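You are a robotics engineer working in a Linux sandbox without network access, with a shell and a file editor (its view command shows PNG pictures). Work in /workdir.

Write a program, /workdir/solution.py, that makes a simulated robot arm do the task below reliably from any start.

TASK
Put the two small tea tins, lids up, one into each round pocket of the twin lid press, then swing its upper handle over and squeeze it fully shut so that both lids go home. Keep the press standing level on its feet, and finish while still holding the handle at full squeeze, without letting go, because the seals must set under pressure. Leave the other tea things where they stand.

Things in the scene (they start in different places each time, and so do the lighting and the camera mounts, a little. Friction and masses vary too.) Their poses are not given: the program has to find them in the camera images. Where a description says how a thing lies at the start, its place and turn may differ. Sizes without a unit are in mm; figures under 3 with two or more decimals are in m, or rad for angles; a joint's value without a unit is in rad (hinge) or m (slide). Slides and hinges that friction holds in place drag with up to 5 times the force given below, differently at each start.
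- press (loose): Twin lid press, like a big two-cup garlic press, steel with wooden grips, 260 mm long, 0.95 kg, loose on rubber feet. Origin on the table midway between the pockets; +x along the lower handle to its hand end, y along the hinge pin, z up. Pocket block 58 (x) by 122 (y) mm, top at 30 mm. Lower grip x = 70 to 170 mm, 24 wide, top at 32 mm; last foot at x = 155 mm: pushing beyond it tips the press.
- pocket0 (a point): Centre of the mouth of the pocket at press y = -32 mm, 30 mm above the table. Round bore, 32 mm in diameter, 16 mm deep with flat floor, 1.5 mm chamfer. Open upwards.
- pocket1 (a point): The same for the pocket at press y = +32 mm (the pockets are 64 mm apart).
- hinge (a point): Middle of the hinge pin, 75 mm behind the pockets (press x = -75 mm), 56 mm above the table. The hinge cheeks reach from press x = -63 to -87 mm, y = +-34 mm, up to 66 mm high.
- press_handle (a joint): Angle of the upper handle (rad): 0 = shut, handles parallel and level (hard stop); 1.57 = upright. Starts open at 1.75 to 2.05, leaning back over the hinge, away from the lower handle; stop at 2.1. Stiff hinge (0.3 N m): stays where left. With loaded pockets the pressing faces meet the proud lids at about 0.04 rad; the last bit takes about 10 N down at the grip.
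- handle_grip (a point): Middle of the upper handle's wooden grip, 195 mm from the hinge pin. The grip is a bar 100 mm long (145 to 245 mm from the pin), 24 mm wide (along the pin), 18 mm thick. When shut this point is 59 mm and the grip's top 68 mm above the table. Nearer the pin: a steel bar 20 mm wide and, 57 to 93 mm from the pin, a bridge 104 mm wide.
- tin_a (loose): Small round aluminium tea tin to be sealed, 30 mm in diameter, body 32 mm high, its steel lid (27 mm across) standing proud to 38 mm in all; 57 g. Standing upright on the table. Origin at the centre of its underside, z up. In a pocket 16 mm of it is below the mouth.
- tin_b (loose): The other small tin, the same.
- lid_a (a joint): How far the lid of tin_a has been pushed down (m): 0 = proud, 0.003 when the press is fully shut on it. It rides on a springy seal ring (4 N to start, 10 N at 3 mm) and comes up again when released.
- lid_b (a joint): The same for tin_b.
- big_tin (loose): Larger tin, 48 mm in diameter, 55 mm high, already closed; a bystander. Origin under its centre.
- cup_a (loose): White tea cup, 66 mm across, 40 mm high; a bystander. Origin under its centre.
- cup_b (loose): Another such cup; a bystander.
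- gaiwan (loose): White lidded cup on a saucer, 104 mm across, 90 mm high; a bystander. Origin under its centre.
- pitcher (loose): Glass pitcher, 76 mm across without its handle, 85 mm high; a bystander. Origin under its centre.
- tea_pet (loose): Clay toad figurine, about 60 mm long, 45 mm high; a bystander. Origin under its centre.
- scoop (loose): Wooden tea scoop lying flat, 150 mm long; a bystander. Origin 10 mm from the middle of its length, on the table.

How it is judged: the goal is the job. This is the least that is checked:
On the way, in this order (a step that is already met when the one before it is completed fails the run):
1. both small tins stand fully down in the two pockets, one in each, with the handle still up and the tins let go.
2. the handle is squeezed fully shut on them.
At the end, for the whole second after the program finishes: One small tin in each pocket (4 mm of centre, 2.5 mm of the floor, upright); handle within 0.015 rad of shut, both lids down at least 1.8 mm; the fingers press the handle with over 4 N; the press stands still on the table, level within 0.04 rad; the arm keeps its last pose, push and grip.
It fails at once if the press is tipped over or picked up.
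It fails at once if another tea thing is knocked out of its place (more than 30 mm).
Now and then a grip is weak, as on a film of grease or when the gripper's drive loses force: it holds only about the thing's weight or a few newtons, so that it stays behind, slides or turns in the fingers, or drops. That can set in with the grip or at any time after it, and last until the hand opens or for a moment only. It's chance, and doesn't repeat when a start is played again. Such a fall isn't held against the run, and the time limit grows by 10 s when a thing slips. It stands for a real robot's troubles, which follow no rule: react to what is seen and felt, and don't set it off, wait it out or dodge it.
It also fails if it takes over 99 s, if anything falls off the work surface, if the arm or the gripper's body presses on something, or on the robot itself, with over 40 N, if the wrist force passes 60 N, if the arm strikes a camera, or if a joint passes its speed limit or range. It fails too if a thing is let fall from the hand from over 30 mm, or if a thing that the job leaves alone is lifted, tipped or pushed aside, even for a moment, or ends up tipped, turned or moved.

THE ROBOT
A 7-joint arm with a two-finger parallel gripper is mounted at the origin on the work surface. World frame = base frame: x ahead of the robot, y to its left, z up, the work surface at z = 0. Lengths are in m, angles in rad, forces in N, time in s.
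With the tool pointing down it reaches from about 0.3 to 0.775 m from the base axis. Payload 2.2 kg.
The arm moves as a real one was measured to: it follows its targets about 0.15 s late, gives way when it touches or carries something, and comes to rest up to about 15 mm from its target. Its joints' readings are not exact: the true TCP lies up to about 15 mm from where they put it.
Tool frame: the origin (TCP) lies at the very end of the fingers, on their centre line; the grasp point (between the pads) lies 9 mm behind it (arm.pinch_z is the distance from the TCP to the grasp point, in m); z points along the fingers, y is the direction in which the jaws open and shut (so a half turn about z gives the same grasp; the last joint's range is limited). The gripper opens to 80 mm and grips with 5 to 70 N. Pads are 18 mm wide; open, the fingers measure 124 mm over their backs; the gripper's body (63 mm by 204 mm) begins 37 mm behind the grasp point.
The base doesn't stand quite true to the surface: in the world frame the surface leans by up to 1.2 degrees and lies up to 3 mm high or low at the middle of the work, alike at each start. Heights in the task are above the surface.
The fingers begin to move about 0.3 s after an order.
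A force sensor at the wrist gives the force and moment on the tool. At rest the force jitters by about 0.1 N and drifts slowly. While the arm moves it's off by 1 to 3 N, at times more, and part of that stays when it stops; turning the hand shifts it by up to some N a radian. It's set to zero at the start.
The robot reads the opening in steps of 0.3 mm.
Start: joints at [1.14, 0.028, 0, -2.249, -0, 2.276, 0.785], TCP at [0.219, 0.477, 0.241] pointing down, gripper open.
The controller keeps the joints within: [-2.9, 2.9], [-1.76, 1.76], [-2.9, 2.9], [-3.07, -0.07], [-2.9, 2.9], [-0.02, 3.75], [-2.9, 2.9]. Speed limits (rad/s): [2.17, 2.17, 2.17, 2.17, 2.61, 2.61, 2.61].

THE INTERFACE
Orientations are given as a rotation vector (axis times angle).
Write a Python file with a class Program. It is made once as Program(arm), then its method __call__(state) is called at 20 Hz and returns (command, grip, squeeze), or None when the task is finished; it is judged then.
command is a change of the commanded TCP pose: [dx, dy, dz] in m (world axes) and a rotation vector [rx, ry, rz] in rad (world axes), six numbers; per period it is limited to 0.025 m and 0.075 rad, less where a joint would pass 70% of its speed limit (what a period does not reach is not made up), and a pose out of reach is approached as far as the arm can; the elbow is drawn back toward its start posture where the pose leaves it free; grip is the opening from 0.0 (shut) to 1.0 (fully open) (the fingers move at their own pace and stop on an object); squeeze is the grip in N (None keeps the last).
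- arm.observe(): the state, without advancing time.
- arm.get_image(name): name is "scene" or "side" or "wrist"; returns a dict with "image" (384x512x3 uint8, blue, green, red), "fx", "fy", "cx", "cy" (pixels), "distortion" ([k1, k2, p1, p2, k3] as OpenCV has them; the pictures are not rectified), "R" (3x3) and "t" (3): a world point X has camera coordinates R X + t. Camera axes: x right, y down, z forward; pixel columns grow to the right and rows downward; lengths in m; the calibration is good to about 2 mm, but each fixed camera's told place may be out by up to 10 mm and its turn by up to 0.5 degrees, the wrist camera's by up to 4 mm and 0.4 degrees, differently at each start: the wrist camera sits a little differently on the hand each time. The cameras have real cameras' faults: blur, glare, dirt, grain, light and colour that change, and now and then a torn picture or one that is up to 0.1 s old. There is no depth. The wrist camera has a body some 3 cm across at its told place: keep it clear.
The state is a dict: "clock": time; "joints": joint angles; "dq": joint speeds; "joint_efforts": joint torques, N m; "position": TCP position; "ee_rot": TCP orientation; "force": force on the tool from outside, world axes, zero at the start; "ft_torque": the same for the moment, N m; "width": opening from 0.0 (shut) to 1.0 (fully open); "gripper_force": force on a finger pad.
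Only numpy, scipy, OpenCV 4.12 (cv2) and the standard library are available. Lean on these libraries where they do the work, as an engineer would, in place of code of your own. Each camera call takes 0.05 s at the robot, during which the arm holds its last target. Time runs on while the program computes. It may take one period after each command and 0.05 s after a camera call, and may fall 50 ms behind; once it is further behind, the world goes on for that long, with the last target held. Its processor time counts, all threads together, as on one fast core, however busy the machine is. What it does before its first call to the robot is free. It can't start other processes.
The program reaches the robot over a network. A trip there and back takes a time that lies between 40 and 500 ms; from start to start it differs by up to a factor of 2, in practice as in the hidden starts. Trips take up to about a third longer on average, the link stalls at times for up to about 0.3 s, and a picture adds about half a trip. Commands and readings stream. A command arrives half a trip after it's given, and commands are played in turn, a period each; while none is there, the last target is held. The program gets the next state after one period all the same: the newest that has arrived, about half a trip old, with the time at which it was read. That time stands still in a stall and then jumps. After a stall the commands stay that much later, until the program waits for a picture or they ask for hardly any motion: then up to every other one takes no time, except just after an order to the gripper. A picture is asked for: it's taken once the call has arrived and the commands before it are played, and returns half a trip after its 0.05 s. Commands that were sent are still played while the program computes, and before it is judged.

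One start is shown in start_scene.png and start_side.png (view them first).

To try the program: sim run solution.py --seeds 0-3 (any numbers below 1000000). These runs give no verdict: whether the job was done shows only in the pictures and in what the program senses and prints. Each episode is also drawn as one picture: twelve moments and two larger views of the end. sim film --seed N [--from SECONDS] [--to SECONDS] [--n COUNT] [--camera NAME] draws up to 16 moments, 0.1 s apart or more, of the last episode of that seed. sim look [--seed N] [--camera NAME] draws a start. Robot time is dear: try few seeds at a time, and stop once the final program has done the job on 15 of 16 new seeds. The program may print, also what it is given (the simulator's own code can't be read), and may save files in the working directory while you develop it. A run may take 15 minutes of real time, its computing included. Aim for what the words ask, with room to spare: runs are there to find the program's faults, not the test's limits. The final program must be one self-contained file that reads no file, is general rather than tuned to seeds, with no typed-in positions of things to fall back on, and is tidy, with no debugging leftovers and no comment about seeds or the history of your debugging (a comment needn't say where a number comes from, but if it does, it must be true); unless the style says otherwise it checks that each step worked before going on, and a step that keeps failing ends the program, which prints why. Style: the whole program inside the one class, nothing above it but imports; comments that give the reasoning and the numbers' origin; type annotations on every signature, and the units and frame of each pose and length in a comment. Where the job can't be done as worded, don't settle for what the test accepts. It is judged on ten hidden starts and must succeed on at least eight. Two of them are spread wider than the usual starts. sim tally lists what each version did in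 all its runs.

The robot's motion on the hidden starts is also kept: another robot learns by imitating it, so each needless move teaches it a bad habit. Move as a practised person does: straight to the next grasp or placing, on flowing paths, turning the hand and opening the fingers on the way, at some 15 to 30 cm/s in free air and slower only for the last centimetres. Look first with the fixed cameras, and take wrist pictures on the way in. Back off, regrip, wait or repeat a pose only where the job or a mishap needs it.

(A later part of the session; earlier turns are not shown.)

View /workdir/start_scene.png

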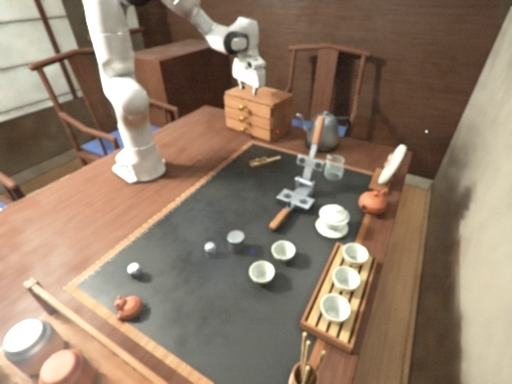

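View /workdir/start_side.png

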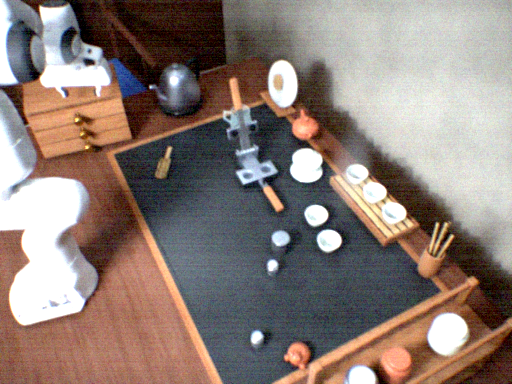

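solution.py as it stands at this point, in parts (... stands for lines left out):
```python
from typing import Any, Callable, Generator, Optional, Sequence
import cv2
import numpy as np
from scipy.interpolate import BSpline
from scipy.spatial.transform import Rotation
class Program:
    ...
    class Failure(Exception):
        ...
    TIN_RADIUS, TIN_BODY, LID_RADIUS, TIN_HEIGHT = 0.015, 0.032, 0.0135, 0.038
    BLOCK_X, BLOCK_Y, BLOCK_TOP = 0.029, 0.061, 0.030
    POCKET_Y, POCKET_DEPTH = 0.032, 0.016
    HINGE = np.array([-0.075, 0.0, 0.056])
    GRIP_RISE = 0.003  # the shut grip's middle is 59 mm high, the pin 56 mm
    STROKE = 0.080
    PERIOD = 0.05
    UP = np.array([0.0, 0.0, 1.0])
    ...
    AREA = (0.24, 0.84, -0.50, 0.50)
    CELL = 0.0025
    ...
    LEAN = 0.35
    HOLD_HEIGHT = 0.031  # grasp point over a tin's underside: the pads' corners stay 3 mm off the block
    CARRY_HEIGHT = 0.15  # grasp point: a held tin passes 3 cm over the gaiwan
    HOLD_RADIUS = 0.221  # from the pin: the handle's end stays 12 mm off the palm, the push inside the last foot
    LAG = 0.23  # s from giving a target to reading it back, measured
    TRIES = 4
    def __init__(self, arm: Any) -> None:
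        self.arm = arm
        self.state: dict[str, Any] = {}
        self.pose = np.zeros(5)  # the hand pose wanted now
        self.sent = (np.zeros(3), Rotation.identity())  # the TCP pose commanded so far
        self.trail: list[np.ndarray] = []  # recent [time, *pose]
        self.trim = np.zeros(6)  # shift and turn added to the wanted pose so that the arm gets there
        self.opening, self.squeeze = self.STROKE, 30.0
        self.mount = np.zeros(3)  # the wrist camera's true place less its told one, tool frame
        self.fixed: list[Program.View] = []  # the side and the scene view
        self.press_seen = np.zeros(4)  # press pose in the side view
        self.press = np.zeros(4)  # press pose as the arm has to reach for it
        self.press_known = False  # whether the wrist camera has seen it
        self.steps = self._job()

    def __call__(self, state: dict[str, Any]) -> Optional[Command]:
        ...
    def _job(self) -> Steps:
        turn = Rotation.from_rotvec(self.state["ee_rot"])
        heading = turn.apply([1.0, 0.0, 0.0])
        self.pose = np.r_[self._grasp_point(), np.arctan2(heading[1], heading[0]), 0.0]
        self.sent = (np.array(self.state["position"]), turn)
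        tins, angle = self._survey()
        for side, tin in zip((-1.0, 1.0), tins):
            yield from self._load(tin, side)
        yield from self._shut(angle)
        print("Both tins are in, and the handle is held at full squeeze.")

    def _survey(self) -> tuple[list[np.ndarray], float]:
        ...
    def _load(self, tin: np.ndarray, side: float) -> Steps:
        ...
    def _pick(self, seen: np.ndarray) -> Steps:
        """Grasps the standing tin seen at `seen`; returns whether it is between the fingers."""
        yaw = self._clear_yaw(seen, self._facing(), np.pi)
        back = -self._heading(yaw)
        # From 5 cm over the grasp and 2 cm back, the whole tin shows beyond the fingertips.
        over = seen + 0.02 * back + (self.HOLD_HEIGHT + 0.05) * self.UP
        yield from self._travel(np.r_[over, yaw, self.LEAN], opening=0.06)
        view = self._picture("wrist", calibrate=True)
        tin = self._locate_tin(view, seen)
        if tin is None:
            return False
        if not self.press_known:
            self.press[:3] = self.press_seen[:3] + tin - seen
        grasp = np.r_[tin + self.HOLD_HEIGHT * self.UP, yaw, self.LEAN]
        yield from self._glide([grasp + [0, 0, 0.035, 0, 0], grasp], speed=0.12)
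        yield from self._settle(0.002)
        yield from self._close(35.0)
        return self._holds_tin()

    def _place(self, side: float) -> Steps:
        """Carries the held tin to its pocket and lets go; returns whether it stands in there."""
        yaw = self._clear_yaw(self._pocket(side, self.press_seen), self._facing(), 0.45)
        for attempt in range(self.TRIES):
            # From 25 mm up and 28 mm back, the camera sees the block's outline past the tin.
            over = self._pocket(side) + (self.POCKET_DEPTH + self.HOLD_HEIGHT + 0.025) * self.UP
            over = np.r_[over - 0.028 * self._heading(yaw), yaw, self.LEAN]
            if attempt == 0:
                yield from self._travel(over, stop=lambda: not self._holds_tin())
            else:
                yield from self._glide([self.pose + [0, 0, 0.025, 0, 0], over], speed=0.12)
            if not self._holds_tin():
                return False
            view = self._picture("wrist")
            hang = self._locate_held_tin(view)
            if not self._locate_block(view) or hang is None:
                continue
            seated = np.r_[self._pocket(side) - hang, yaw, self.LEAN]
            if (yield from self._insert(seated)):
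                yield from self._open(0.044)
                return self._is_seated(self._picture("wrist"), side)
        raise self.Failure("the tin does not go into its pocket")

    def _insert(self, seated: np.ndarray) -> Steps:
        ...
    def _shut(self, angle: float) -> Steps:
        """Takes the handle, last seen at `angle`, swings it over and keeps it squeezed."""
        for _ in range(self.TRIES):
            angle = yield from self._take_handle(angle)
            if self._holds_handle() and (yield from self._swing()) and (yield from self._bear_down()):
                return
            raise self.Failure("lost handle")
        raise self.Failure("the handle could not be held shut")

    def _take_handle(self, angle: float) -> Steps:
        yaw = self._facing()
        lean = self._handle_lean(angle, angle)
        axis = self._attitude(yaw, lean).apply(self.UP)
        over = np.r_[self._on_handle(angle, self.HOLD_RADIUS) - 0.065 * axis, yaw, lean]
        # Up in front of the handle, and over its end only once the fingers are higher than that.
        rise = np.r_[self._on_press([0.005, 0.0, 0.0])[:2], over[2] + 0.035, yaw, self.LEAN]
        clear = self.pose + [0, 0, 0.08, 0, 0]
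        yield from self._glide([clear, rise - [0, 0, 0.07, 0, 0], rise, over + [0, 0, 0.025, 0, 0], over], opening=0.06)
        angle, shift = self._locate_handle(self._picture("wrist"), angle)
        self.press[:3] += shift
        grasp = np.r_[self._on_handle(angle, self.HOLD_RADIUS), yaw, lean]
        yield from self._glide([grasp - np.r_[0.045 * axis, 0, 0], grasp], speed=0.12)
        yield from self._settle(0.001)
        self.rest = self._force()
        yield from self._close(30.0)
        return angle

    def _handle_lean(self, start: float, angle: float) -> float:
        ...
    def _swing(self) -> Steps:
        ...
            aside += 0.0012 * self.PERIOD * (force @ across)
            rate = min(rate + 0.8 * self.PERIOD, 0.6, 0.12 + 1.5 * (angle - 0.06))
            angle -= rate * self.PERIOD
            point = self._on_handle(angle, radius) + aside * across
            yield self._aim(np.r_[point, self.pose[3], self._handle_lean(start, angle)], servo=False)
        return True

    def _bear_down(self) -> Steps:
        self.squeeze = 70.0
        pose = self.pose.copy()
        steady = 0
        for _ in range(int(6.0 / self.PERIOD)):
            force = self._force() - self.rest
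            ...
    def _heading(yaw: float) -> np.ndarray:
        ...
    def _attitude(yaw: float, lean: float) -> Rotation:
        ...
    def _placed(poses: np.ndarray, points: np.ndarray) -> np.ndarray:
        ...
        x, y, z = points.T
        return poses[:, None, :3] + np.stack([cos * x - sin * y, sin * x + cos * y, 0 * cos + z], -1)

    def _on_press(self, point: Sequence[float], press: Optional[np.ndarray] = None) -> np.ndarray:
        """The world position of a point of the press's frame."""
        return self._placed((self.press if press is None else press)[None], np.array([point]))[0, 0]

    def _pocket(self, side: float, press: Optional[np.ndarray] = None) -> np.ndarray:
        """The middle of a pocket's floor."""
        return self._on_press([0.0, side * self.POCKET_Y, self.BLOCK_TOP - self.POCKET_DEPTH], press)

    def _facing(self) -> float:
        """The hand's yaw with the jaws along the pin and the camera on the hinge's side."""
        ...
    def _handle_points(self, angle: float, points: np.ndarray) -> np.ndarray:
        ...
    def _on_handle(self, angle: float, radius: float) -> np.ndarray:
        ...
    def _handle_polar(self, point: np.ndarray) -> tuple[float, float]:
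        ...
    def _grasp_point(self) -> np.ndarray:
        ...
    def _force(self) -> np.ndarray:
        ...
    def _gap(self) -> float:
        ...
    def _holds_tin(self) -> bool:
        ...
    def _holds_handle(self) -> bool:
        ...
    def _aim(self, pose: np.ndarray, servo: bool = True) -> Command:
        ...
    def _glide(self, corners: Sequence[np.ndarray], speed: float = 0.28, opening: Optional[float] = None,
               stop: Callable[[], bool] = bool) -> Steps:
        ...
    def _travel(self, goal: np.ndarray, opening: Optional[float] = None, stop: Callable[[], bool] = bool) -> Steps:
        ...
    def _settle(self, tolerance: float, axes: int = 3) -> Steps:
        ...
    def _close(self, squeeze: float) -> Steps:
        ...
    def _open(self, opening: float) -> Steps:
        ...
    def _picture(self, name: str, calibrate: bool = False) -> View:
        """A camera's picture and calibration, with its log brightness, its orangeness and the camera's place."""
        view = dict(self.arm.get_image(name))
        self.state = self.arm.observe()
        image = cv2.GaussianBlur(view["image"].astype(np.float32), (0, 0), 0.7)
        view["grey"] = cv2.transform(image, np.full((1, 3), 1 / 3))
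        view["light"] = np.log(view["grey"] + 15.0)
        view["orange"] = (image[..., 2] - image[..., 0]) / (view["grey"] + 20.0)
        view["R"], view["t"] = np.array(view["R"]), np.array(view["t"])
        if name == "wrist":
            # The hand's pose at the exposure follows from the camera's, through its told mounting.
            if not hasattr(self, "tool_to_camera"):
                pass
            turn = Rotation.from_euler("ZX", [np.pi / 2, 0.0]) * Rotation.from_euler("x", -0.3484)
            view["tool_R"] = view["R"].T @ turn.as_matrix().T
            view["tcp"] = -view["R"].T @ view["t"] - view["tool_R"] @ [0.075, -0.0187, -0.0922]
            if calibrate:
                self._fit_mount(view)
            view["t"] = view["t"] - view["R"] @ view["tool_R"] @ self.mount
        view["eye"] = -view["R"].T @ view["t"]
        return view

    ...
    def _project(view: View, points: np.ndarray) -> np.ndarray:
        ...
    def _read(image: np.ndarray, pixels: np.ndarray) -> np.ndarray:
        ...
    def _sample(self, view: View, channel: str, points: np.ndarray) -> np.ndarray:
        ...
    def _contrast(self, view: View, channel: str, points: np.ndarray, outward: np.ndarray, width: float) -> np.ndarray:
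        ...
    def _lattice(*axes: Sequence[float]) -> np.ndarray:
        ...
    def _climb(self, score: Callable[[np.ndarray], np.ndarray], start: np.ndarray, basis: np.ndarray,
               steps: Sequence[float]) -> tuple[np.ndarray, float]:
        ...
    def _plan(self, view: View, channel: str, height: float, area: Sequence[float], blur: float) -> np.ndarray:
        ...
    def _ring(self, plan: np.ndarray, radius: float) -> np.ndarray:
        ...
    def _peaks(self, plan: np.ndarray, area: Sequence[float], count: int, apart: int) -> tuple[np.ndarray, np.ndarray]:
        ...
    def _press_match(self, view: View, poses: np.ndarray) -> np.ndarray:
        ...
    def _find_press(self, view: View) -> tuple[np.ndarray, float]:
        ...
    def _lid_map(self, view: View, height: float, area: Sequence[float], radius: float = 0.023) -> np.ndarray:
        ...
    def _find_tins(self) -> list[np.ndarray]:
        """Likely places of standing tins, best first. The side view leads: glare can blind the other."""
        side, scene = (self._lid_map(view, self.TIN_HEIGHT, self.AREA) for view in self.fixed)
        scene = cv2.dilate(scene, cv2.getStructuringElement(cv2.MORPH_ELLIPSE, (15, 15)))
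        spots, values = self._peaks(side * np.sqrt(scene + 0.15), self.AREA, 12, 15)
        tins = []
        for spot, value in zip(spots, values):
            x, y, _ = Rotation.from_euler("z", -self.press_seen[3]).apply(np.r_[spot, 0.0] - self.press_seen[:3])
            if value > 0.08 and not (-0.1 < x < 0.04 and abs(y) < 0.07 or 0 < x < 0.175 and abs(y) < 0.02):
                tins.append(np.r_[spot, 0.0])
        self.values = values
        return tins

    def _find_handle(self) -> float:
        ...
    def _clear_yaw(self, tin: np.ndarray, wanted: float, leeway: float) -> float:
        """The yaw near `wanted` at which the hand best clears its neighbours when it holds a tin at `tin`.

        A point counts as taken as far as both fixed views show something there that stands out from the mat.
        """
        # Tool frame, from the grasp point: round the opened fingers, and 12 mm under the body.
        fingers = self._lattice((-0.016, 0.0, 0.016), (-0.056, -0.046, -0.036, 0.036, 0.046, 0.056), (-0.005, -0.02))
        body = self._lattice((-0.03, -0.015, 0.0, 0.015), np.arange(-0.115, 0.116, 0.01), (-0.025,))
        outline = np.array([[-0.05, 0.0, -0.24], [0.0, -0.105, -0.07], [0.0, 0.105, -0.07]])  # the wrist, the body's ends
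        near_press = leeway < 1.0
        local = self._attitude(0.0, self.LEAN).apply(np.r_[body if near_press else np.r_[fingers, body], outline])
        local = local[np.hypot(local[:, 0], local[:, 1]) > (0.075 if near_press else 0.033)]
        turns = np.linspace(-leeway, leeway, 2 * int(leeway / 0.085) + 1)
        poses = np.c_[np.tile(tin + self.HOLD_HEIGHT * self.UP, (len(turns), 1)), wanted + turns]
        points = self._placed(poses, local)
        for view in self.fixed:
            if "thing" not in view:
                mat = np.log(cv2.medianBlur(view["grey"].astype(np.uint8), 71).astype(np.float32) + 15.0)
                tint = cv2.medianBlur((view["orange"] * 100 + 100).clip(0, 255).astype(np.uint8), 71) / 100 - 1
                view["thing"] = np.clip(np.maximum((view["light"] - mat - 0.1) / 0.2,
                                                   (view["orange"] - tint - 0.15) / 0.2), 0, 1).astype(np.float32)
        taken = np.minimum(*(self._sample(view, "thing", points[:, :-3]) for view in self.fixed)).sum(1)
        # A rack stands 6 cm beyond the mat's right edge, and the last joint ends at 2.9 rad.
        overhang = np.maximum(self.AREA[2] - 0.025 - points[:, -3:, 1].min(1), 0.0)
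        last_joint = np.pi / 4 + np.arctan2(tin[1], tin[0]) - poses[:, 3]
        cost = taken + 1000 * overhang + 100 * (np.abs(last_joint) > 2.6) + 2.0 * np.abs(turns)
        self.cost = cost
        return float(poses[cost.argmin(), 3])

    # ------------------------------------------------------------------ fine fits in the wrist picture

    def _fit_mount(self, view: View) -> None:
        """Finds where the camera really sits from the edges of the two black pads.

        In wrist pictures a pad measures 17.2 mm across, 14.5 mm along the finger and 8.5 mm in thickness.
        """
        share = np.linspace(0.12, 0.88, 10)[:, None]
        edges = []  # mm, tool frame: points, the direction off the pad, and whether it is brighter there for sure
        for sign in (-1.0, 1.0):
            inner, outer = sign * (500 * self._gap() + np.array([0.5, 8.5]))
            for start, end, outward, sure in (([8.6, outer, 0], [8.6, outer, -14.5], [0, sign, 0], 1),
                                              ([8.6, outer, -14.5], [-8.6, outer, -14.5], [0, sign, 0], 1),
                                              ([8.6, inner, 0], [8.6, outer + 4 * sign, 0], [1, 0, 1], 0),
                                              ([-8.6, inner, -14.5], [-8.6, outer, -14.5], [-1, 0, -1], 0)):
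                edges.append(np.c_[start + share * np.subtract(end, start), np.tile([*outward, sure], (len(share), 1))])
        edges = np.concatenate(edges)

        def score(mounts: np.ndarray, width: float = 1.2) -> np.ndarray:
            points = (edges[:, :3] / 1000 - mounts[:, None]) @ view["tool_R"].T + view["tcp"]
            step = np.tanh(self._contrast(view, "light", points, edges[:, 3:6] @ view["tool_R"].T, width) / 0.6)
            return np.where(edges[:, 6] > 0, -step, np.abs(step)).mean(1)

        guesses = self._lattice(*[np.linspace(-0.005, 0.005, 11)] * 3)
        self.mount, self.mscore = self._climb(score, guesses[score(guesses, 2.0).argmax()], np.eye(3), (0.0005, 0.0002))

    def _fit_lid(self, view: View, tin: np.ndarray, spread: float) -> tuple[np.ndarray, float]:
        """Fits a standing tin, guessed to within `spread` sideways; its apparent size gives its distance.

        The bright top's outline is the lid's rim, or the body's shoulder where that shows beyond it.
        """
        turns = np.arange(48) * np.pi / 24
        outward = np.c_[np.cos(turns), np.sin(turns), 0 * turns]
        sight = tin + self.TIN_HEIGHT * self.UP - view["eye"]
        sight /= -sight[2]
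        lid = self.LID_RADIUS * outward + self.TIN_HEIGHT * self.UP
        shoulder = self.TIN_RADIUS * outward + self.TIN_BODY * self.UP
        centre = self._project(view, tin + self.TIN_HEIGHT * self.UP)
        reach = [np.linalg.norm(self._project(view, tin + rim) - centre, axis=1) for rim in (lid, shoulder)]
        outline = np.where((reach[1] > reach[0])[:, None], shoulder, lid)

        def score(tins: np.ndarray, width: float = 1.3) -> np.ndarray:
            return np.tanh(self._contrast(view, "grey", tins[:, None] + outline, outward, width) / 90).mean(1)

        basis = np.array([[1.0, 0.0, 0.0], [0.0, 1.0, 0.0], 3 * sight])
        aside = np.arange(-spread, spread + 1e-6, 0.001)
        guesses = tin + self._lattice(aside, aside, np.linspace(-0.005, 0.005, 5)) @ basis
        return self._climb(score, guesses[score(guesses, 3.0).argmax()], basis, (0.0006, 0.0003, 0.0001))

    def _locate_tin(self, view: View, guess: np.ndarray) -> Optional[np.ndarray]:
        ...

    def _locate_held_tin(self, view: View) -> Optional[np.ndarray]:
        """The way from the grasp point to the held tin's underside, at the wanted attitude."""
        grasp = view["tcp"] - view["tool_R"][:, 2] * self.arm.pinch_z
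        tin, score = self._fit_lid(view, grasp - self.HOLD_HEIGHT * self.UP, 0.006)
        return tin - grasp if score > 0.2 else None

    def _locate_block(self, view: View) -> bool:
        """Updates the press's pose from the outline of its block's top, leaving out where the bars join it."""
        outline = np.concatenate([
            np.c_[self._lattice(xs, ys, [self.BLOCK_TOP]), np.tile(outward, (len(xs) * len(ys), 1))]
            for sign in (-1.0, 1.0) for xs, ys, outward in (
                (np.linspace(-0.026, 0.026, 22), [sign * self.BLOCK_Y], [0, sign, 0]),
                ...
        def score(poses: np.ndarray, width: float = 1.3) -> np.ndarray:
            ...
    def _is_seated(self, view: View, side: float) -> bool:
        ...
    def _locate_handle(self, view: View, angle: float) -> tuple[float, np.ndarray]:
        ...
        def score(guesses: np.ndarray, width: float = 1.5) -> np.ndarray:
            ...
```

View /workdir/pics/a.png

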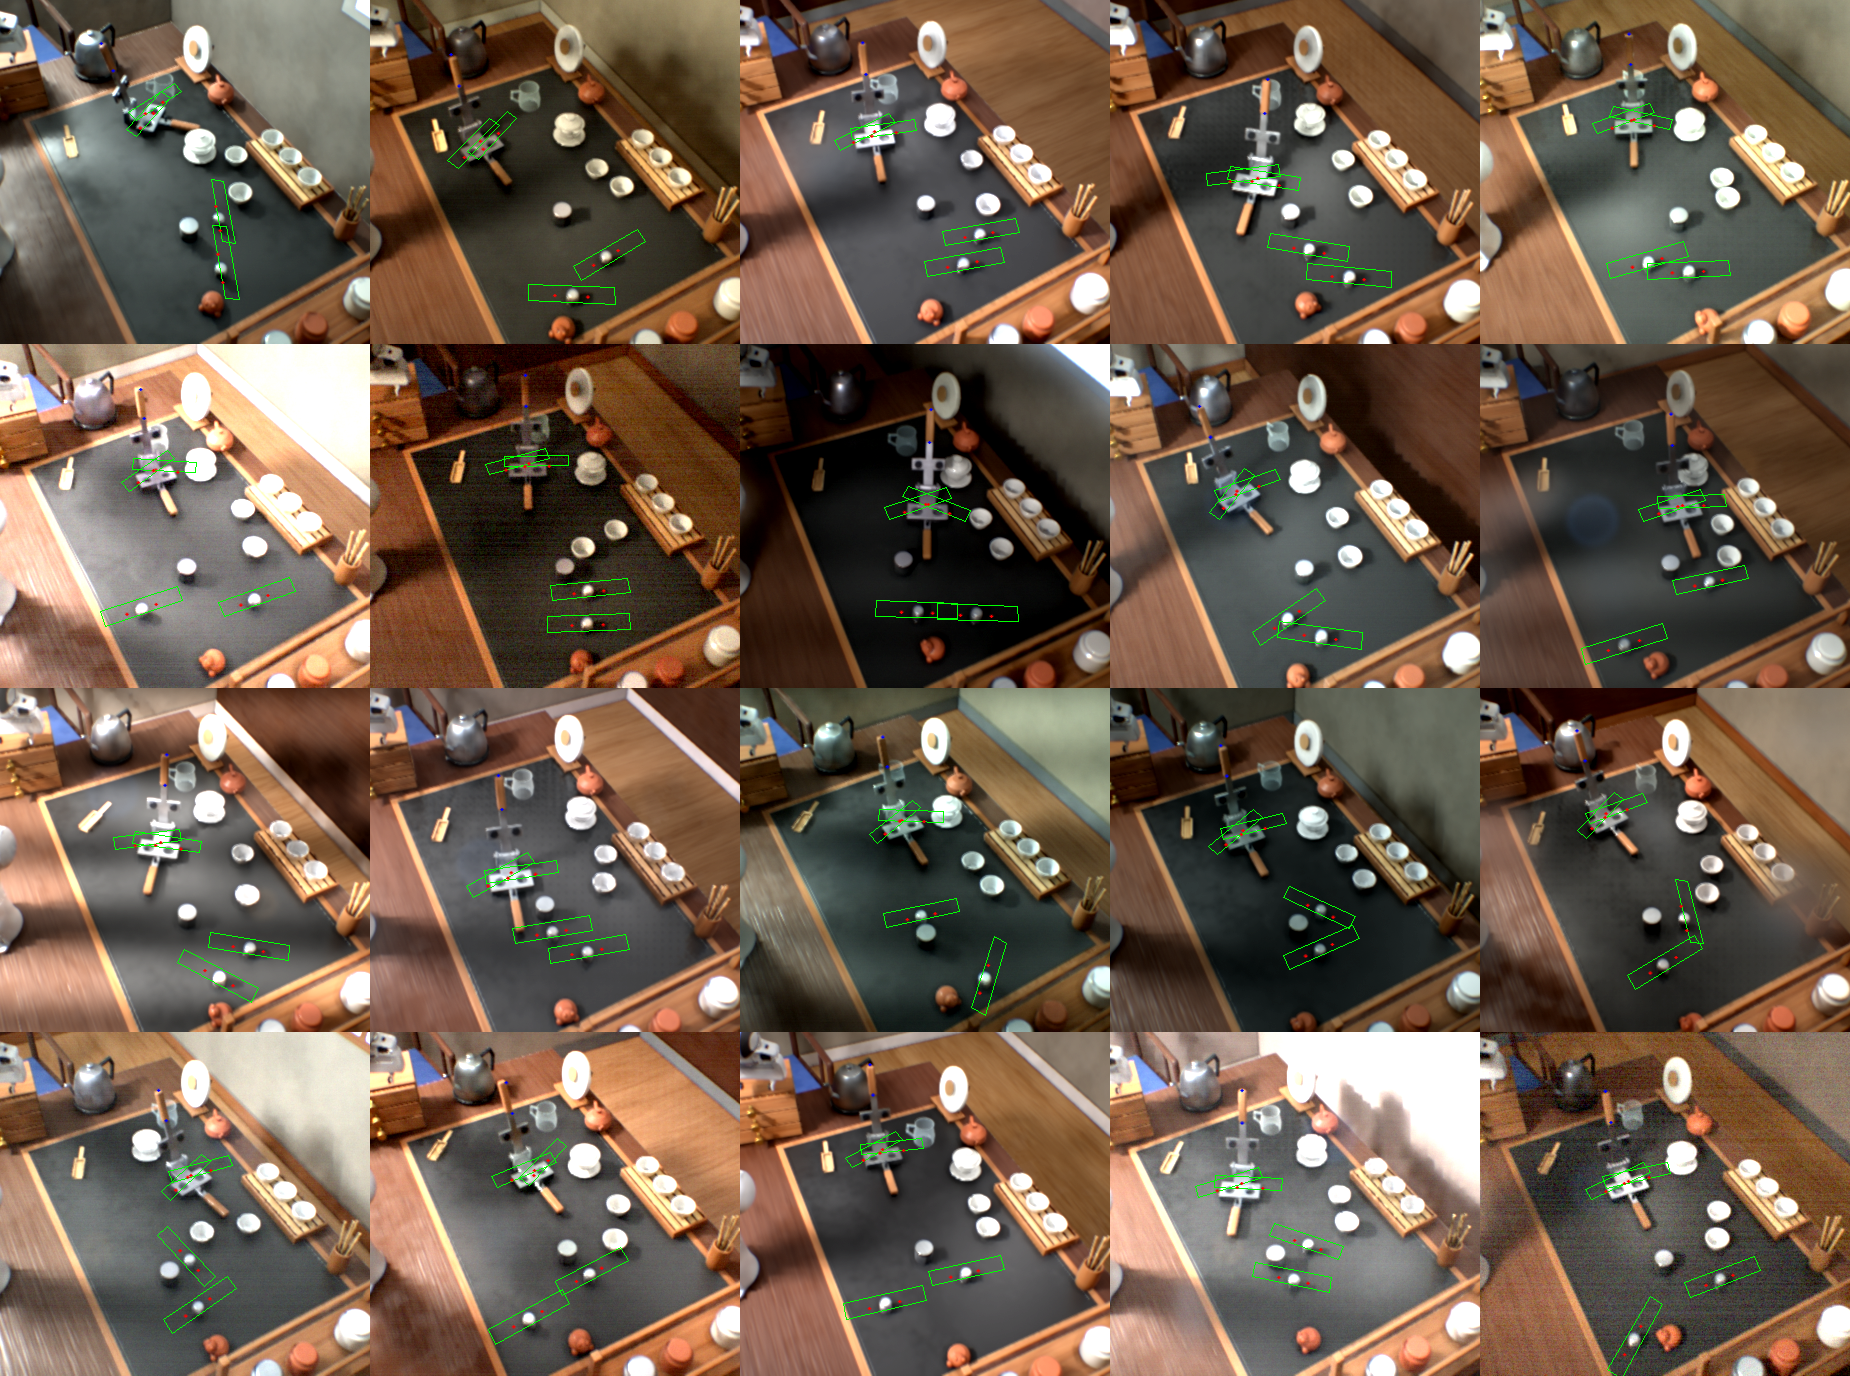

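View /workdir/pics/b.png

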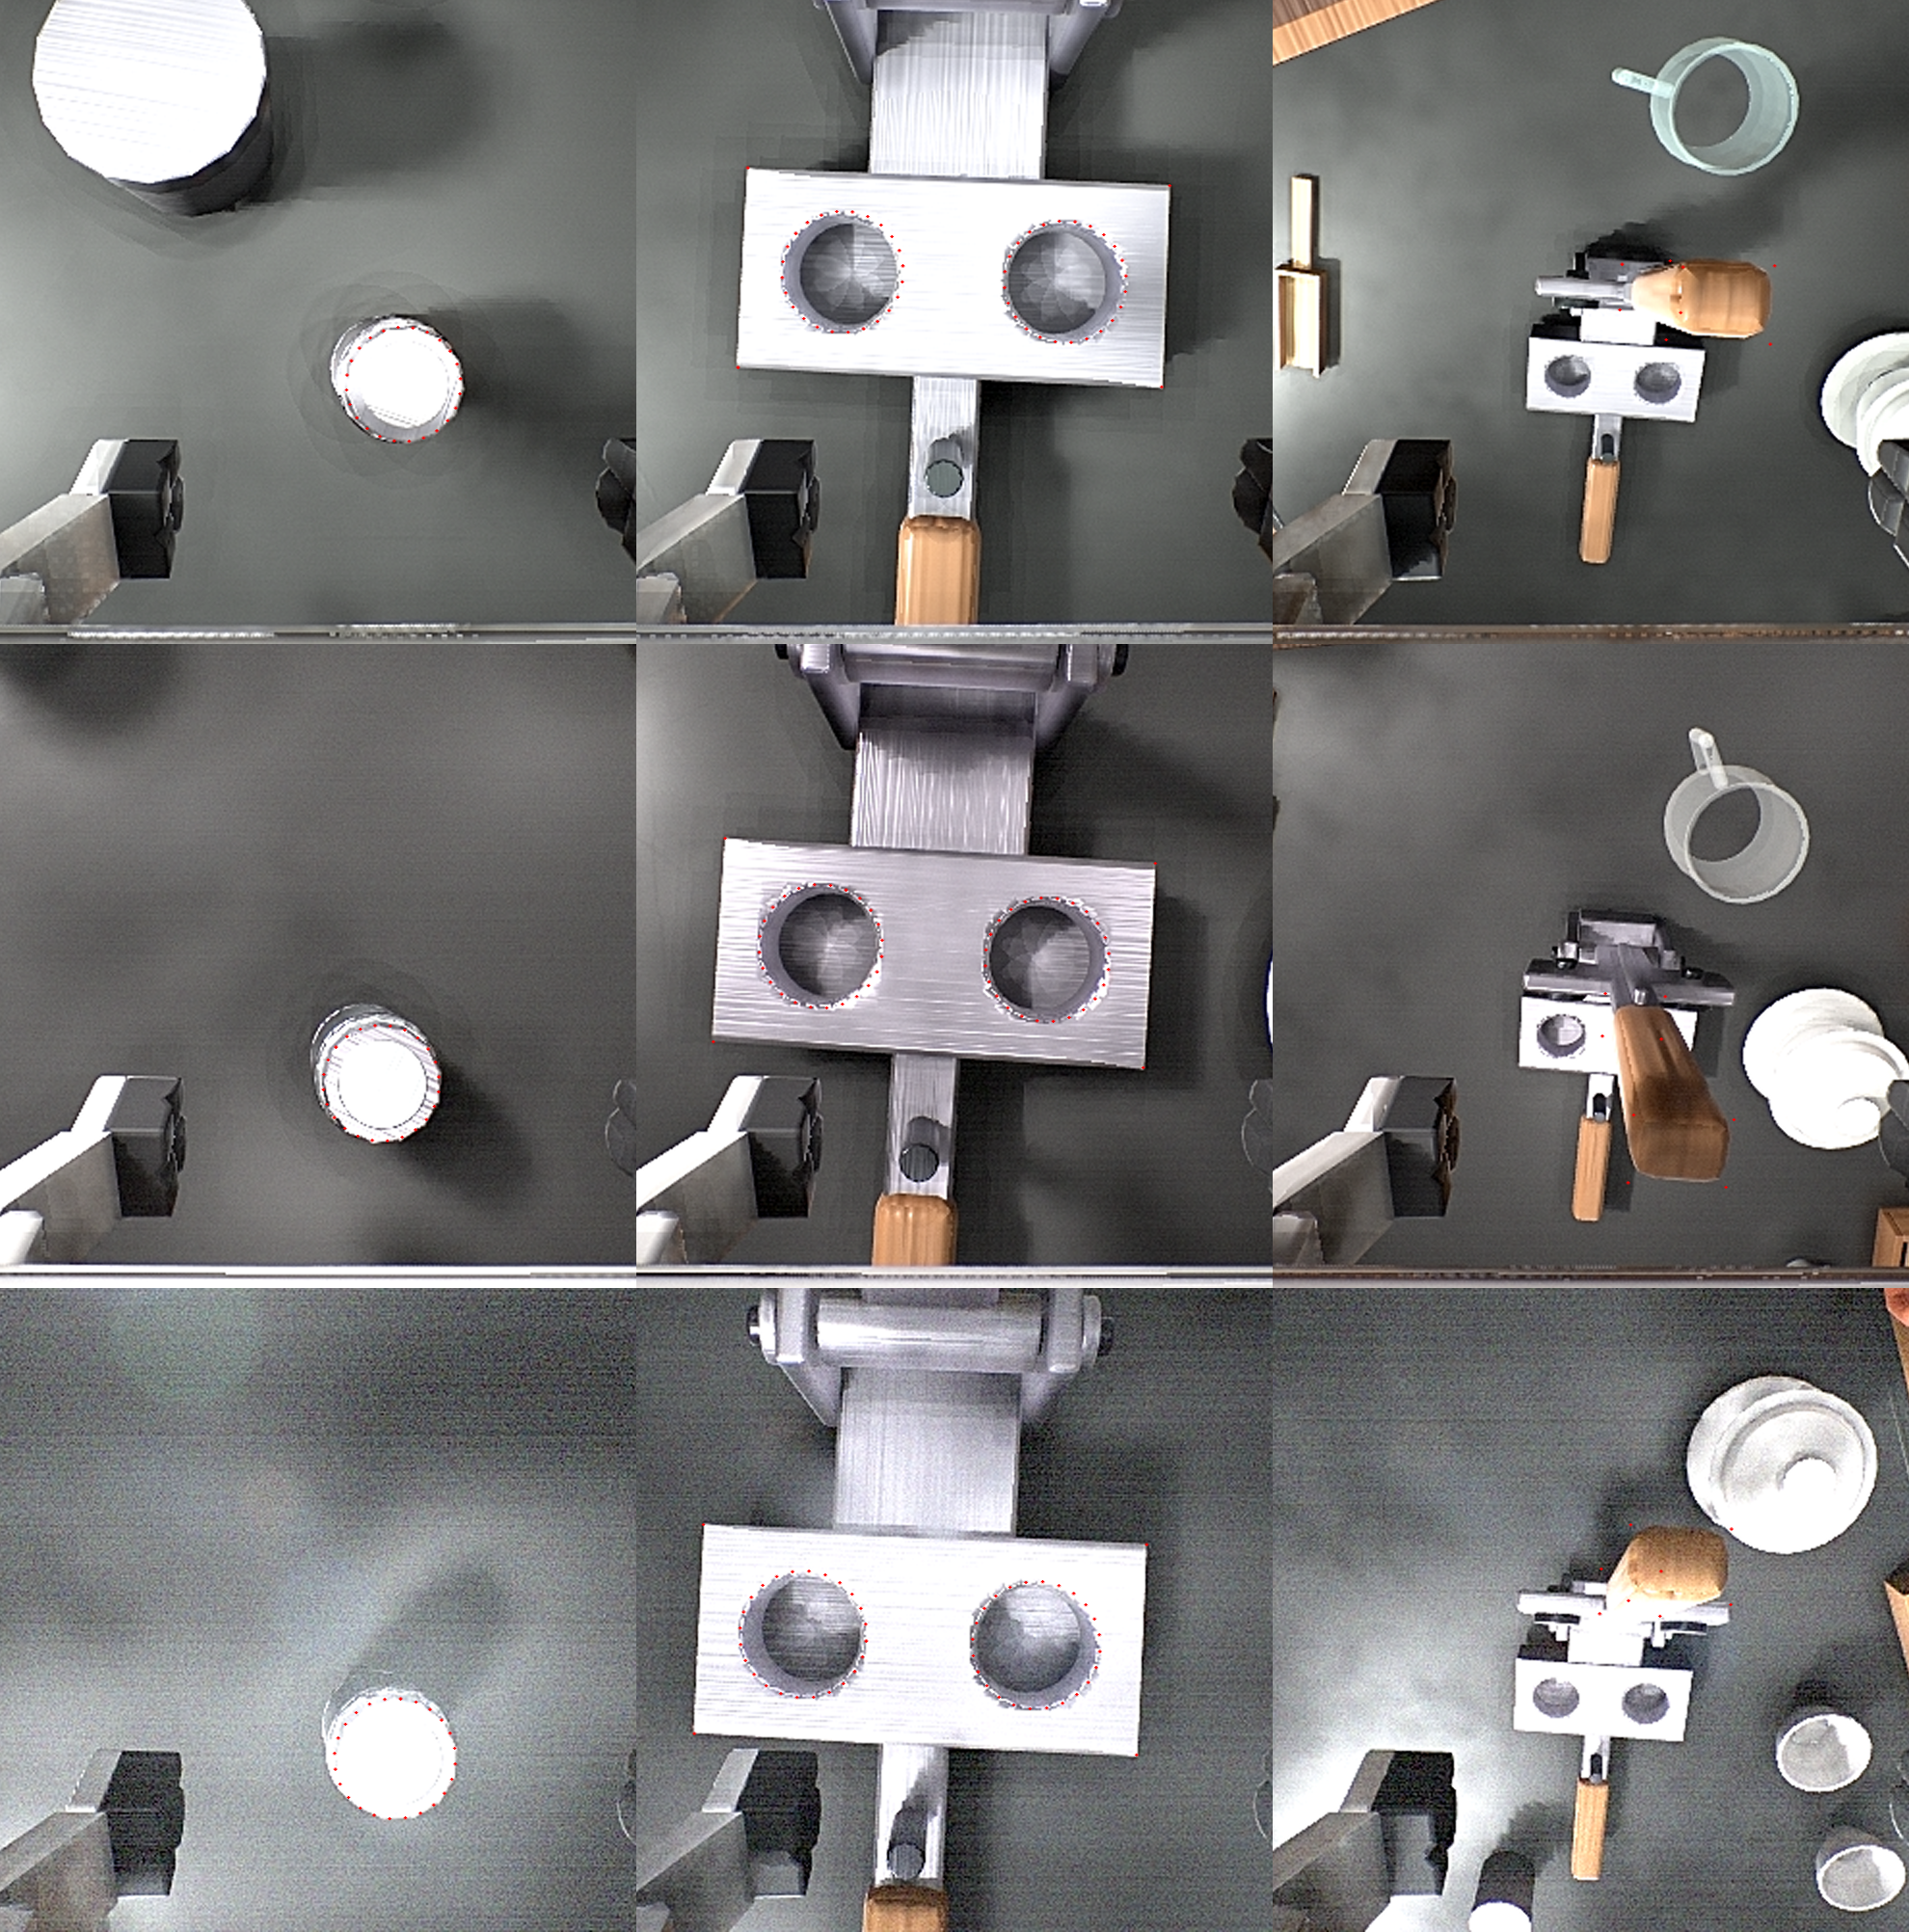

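```bash
cd /workdir; python3 - <<'E'
import re
s=open('solution.py').read()
a=s.index("            # The hand's pose at the exposure"); b=s.index("            if calibrate:")
s=s[:a]+'''            if self.told_mount is None:  # the first picture, taken at rest
                turn = Rotation.from_rotvec(self.state["ee_rot"]).as_matrix()
                self.told_mount = (view["R"] @ turn, view["R"] @ self.state["position"] + view["t"])
            # The tool's pose at the exposure follows from the camera's.
            view["tool_R"] = view["R"].T @ self.told_mount[0]
            view["tcp"] = view["R"].T @ (self.told_mount[1] - view["t"])
'''+s[b:]
s=s.replace('''        self.mount = np.zeros(3) ''','''        self.told_mount: Optional[tuple[np.ndarray, np.ndarray]] = None  # R, t from tool frame to wrist camera
        self.pad_scores: list[Callable[[np.ndarray, float], np.ndarray]] = []  # one per calibration picture
        self.pad_votes = 0.0  # their sum over a lattice of mounts
        self.mount = np.zeros(3) ''')
s=s.replace('''        tins, angle = self._survey()
''','''        self._picture("wrist", calibrate=True)
        tins, angle = self._survey()
''')
a=s.index("    def _fit_mount"); b=s.index("    def _fit_lid")
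s=s[:a]+'''    def _fit_mount(self, view: View) -> None:
        """Finds where the camera really sits from the edges of the two black pads, in all such pictures so far.

        As measured in wrist pictures, a pad is 17.2 mm wide and 8.5 mm thick, and its sharp edges run
        from 4 to 18.5 mm behind the TCP.
        """
        share = np.linspace(0.12, 0.88, 10)[:, None]
        edges = []  # mm, tool frame: points, the direction off the pad, and whether the white finger lies there
        for sign in (-1.0, 1.0):
            inner, outer = sign * (500 * self._gap() + np.array([0.5, 8.5]))
            for start, end, outward, white in (([8.6, outer, -4], [8.6, outer, -18.5], [0, sign, 0], 1),
                                               ([8.6, outer, -18.5], [-8.6, outer, -18.5], [0, sign, 0], 1),
                                               ([8.6, inner, -4], [8.6, outer + 4 * sign, -4], [1, 0, 1], 0),
                                               ([-8.6, inner, -18.5], [-8.6, outer, -18.5], [-1, 0, -1], 0)):
                edges.append(np.c_[start + share * np.subtract(end, start), np.tile([*outward, white], (len(share), 1))])
        edges, told = np.concatenate(edges), dict(view)

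        def score(mounts: np.ndarray, width: float) -> np.ndarray:
            points = (edges[:, :3] / 1000 - mounts[:, None]) @ told["tool_R"].T + told["tcp"]
            step = np.tanh(self._contrast(told, "light", points, edges[:, 3:6] @ told["tool_R"].T, width) / 0.6)
            return np.where(edges[:, 6] > 0, -step, np.abs(step)).mean(1)

        guesses = self._lattice(*[np.linspace(-0.005, 0.005, 11)] * 3)
        self.pad_scores.append(score)
        self.pad_votes = self.pad_votes + score(guesses, 2.0)
        self.mount, _ = self._climb(lambda mounts: sum(each(mounts, 1.2) for each in self.pad_scores),
                                    guesses[np.argmax(self.pad_votes)], np.eye(3), (0.0005, 0.0002))

'''+s[b:]
s=s.replace('''        local = local[np.hypot(local[:, 0], local[:, 1]) > (0.075 if near_press else 0.033)]
''','''        local = local[np.hypot(local[:, 0], local[:, 1]) > 0.033]  # the tin itself is no obstacle
''').replace('''        near_press = leeway < 1.0
''','').replace("np.r_[body if near_press else np.r_[fingers, body], outline]","np.r_[fingers, body, outline]")
s=s.replace('''points[:, :-3]) for view in self.fixed)).sum(1)
''','''points[:, :-3]) for view in self.fixed))
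        on_press = self._in_press(points[:, :-3])
        taken = (taken * ((np.abs(on_press[..., 1]) > 0.085) | (on_press[..., 0] > 0.08))).sum(1)  # nor is the block
''')
s=s.replace('''    def _pocket(self''','''    def _in_press(self, points: np.ndarray) -> np.ndarray:
        """Press-frame positions of `points` (..., 3) seen by the fixed cameras."""
        return (points - self.press_seen[:3]) @ Rotation.from_euler("z", self.press_seen[3]).as_matrix()

    def _pocket(self''')
s=s.replace('''Rotation.from_euler("z", -self.press_seen[3]).apply(np.r_[spot, 0.0] - self.press_seen[:3])''','self._in_press(np.r_[spot, 0.0])')
s=s.replace('self._locate_handle(self._picture("wrist"), angle)','self._locate_handle(self._picture("wrist", calibrate=True), angle)')
open('solution.py','w').write(s)
E
cat > dev/wrap.py <<'E'

import pickle, os, inspect
_Base=Program
class Program(_Base):
    def __init__(self,arm):
        self.log=[]; self.pics=[]; self.ev=[]; self.phase=''
        super().__init__(arm)
    def __call__(self,s):
        try: r=super().__call__(s)
        except Exception:
            self.dump(); raise
        g=self.steps; names=[]
        while g is not None and g.gi_frame is not None: names.append(g.gi_code.co_name); g=g.gi_yieldfrom
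        self.log.append((s,self.pose.copy(),self.trim.copy(),'/'.join(names[2:]),self.press.copy()))
        if r is None:
            self._picture('wrist'); self._picture('side'); self.dump()
        elif len(self.log)%40==0: self.dump(False)
        return self.fault(r) if r is not None else r
    def fault(self,r): return r
    def dump(self,say=True):
        if not say:
            if len(self.log)==40: print('log',os.getpid())
            pickle.dump((self.log[-40:],),open('/workdir/data/part_%d.pkl'%os.getpid(),'ab')); return
        pickle.dump((self.log,self.pics,self.ev),open('/workdir/data/run_%d.pkl'%os.getpid(),'wb'))
    def _picture(self,name,**k):
        v=super()._picture(name,**k)
        c={n:v[n] for n in('image','fx','fy','cx','cy','distortion','R','t','eye','tool_R','tcp') if n in v}
        c.update(name=name,state=self.state,i=len(self.log),press=self.press.copy(),mount=self.mount.copy()); self.pics.append(c)
        return v
def _spy(n):
    f=getattr(_Base,n)
    def show(self,r):
        def fmt(x):
            if isinstance(x,(tuple,list)): return '('+' '.join(fmt(y) for y in x)+')'
            if isinstance(x,np.ndarray): return str(np.round(x*1000,1))
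            return '%.3f'%x if isinstance(x,float) else str(x)
        x=''
        if n=='_locate_block': x=fmt(self.press)+' mount '+fmt(self.mount)
        if n=='_insert': x=fmt(self._grasp_point()-self.a0)+' F'+str(np.round(self._force(),1))
        if n in('_swing','_bear_down'): x='polar '+fmt(self._handle_polar(self._grasp_point()))+' F'+str(np.round(self._force(),1))+' gap %.1f'%(self._gap()*1000)
        if n=='_fit_lid' : return
        print('%.1f %s %s %s'%(self.state['clock'],n,fmt(r),x)); self.ev.append((len(self.log),len(self.pics),n,r))
    if inspect.isgeneratorfunction(f):
        def w(self,*a,**k):
            if n=='_insert': self.a0=a[0][:3]
            r=yield from f(self,*a,**k); show(self,r); return r
        w.__code__=w.__code__.replace(co_name='')
    else:
        def w(self,*a,**k):
            r=f(self,*a,**k); show(self,r); return r
    setattr(Program,n,w)
for _n in '_survey _locate_tin _locate_held_tin _locate_block _insert _is_seated _locate_handle _swing _bear_down _pick _find_fallen _stand_up'.split():
    if hasattr(_Base,_n): _spy(_n)
E
cat > dev/go.sh <<'E'
cd /workdir; cat solution.py dev/wrap.py $2 > dev/try.py; sim run dev/try.py --seeds $1
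E
sed -i 's/self.mscore/0/; s/P.mscore/0/g' dev/t1.py; python3 dev/t1.py 2>&1| cut -c1-130 | head -21; bash dev/go.sh 4-6
```

```text
0 [97. 87. 23. 20.] [ 590.  -232.5    0.   515.  -365.     0. ] 1.86 [ 25.   25.  -20.6   0. ] [-0.2  2.6  0.5] 0.00 0.14 0.02 0.0
1 [88. 51. 10.  9.] [ 572.5 -360.     0.   440.  -410.     0. ] 1.87 [  0.  -35.    5.2   0. ] [-1.9 -0.3  1.2] 0.00 0.13 0.02 0.0
2 [80. 68. 10.  8.] [ 640.  -312.5    0.   552.5 -367.5    0. ] 1.96 [0. 0. 0. 0.] [ 1.  -0.7 -0.7] 0.00 0.13 0.02 0.02 [0. 0. 0.]
3 [70. 67.  7.  6.] [ 502.5 -302.5    0.   552.5 -415.     0. ] 2.04 [0. 5. 0. 0.] [ 0.6 -1.5  0.7] 0.00 0.13 0.02 0.02 [0. 0. 0.]
4 [87. 72. 13.  9.] [ 380.  -287.5    0.   460.  -360.     0. ] 1.88 [ 15.    0.    0.  -20.6] [-1.7  1.2  0.7] 0.00 0.13 0.02 0.0
5 [65. 27.  8.  6.] [ 340.  -242.5    0.   612.5 -362.5    0. ] 1.74 [  0.    0.    0.  -25.8] [-3.4 -1.8 -3.1] 0.00 0.13 0.02 0.0
6 [61. 56. 10.  6.] [ 540.  -322.5    0.   492.5 -405.     0. ] 1.96 [ 5.   0.  -5.2  0. ] [-2.2 -0.2 -3.5] 0.00 0.13 0.02 0.02 [0
7 [114. 112.  13.   9.] [ 440.  -312.5    0.   575.  -382.5    0. ] 2.10 [ 0.   0.   0.  20.6] [-1.8 -1.5  2.1] 0.00 0.14 0.02 0.0
8 [55. 45. 10. 10.] [ 425.  -337.5    0.   477.5 -417.5    0. ] 2.05 [  0. -45.   0.   0.] [-0.5  1.3  0.4] 0.00 0.14 0.02 0.02 [0
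9 [94. 56. 15.  7.] [ 610.  -285.     0.   330.  -352.5    0. ] 1.90 [0. 5. 0. 0.] [ 1.   2.2 -2.3] 0.00 0.13 0.02 0.02 [ 0. -0. -
10 [85. 48.  9.  6.] [ 595.  -367.5    0.   485.  -407.5    0. ] 1.83 [  0. -20.   0.   0.] [ 1.8 -1.5 -1.8] 0.00 0.15 0.02 0.02 [
11 [84. 66.  8.  6.] [ 480.  -250.     0.   537.5 -340.     0. ] 2.00 [0. 0. 0. 0.] [-1.  -2.3  0. ] 0.00 0.13 0.02 0.02 [0. 0. 0.
12 [131.  97.  11.  10.] [ 482.5 -190.     0.   532.5 -427.5    0. ] 1.85 [-10.   45.    0.  -25.8] [-2.5 -0.8  1.2] 0.00 0.13 0.0
13 [92. 86. 17. 15.] [ 572.5 -220.     0.   507.5 -325.     0. ] 1.88 [-55.   0.   0.   0.] [-1.  -2.7  0.8] 0.00 0.14 0.02 0.02 [
14 [116.  84.  13.   9.] [ 557.5 -235.     0.   440.  -335.     0. ] 1.94 [65.  0.  0.  0.] [-2.2  2.7  1.2] 0.00 0.13 0.02 0.03 [
15 [75. 38. 17.  8.] [ 515.  -227.5    0.   467.5 -362.5    0. ] 1.97 [-90.   0.   0.   0.] [ 0.7 -1.8 -0.3] 0.00 0.14 0.02 0.03 [
16 [74. 66. 12.  9.] [ 550.  -315.     0.   352.5 -360.     0. ] 1.85 [ 0.   0.   0.  25.8] [ 0.7 -0.2  1.3] 0.00 0.15 0.02 0.03 [
17 [60. 44.  9.  8.] [ 582.5 -272.5    0.   347.5 -275.     0. ] 1.94 [ 0.   0.   0.  -5.2] [-0.3  2.  -0.5] 0.00 0.12 0.02 0.01 [
18 [57. 51.  7.  5.] [ 557.5 -185.     0.   465.  -265.     0. ] 2.08 [-20. -10.   0.   0.] [ 1.  -1.5  1.8] 0.00 0.13 0.02 0.01 [
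19 [89. 83. 11. 10.] [ 595. -350.    0.  320. -395.    0.] 1.89 [ 0. 40.  0.  0.] [-3.8  0.8  2.3] 0.00 0.13 0.02 0.01 [0. 0. 0.]
[-0.8 -0.2  0.1] [1.6 1.7 1.6]
seed 4: ran (29.48 s, 0.16 s of it while the program computed)
  peaks (forces smoothed over 0.04 s; joint_speed as a share of its limit): {'wrist_N': 5.86, 'joint_speed': 0.52}
  printed:
    0.4 _survey (([ 540.  -322.5    0. ] [ 492.5 -405.     0. ]) 1.960) 
    log 8190
    4.7 _locate_tin [ 545.9 -322.6    4.5] 
    7.6 _pick True 
    10.2 _locate_held_tin [  0.3  -4.1 -35.5] 
    10.2 _locate_block True [ 586.8  169.6    4.9 4310.1] mount [-1.9 -0.8 -4.1]
    13.1 _insert True [0.6 0.7 5.5] F[-0.4 -0.1  2.1]
    13.7 _is_seated True 
    16.7 _locate_tin [ 496.8 -407.3    3.9] 
    18.7 _pick True 
    21.5 _locate_held_tin [  0.8  -2.4 -33.7] 
    21.5 _locate_block True [5.8730e+02 1.6860e+02 3.3000e+00 4.3101e+03] mount [-1.9 -0.8 -4.1]
    23.9 _insert False [-1.  -0.4  9. ] F[ 0.6 -0.4  0.9]
    24.6 _locate_held_tin [  1.   -2.2 -33.4] 
    24.6 _locate_block True [5.8720e+02 1.6860e+02 3.5000e+00 4.2981e+03] mount [-1.9 -0.8 -4.1]
    27.2 _insert True [ 0.8 -0.3 -6.1] F[-0.6 -0.1  4.2]
    27.9 _is_seated False 
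    Stopped: lost
seed 5: ran (36.28 s, 0.21 s of it while the program computed)
  peaks (forces smoothed over 0.04 s; joint_speed as a share of its limit): {'wrist_N': 28.68, 'joint_speed': 0.67}
  printed:
    0.6 _survey (([ 340.  -242.5    0. ] [ 612.5 -362.5    0. ]) 1.730) 
    log 8189
    4.3 _locate_tin [ 340.9 -249.2   -8.1] 
    6.8 _pick True 
    9.4 _locate_held_tin [  2.4  -6.3 -39.7] 
    9.4 _locate_block True [ 601.4  168.7   -5.3 4548. ] mount [-3.5 -1.8 -3. ]
    12.7 _insert True [-0.3 -0.5  0.5] F[-1.2 -0.5  5.6]
    13.5 _is_seated True 
    16.4 _locate_tin [ 607.6 -372.4   -8.1] 
    18.7 _pick True 
    21.5 _locate_held_tin [  1.7 -12.  -49. ] 
    21.5 _locate_block True [ 601.3  169.2   -5.1 4554. ] mount [-3.3 -2.  -3.2]
    25.0 _insert True [ 0.  -1.9 -9.7] F[-0.1 -0.5  2.2]
    25.7 _is_seated True 
    28.3 _locate_handle (1.763 [-0.1 -0.7 -3.5]) 
    34.0 _swing True polar (0.187 0.224) F[-4.1 -1.2 21.8] gap 23.5
    34.5 _bear_down True polar (0.179 0.224) F[-6.9 -0.6 27.9] gap 23.2
    Both tins are in, and the handle is held at full squeeze.
seed 6: ran (36.95 s, 0.16 s of it while the program computed)
  peaks (forces smoothed over 0.04 s; joint_speed as a share of its limit): {'wrist_N': 24.74, 'joint_speed': 0.69}
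  printed:
    0.4 _survey (([ 440.  -312.5    0. ] [ 575.  -382.5    0. ]) 2.100) 
    log 8191
    4.4 _locate_tin [ 432.5 -323.    -3.9] 
    6.9 _pick True 
    9.0 _locate_held_tin [  2.2  -1.1 -35.5] 
    9.0 _locate_block True [ 6.0940e+02 -2.3600e+01 -3.5000e+00  4.2393e+03] mount [-1.4 -1.3  2.3]
    12.0 _insert True [-1.2  1.1  6. ] F[-1.2 -0.   5. ]
    12.6 _is_seated True 
    14.9 _locate_tin [ 566.  -391.3   -5.1] 
    16.8 _pick True 
    19.2 _locate_held_tin [  1.2  -1.5 -34.3] 
    19.2 _locate_block True [ 6.0910e+02 -2.3300e+01 -3.9000e+00  4.2408e+03] mount [-1.8 -1.5  2.3]
    22.2 _insert True [-0.1  1.1  5.2] F[-1.7 -0.1  6.3]
    22.9 _is_seated True 
    25.8 _locate_handle (2.038 [-1.1 -0.9 -2.5]) 
    33.1 _swing True polar (0.108 0.223) F[ 2.2 -3.6  5.2] gap 23.2
    35.3 _bear_down True polar (0.043 0.224) F[-3.3  0.2 24.4] gap 22.6
    Both tins are in, and the handle is held at full squeeze.
seed 4 drawn, picture: /workdir/pics/film_26_4.png
seed 5 drawn, picture: /workdir/pics/film_26_5.png
seed 6 drawn, picture: /workdir/pics/film_26_6.png
3 run
```

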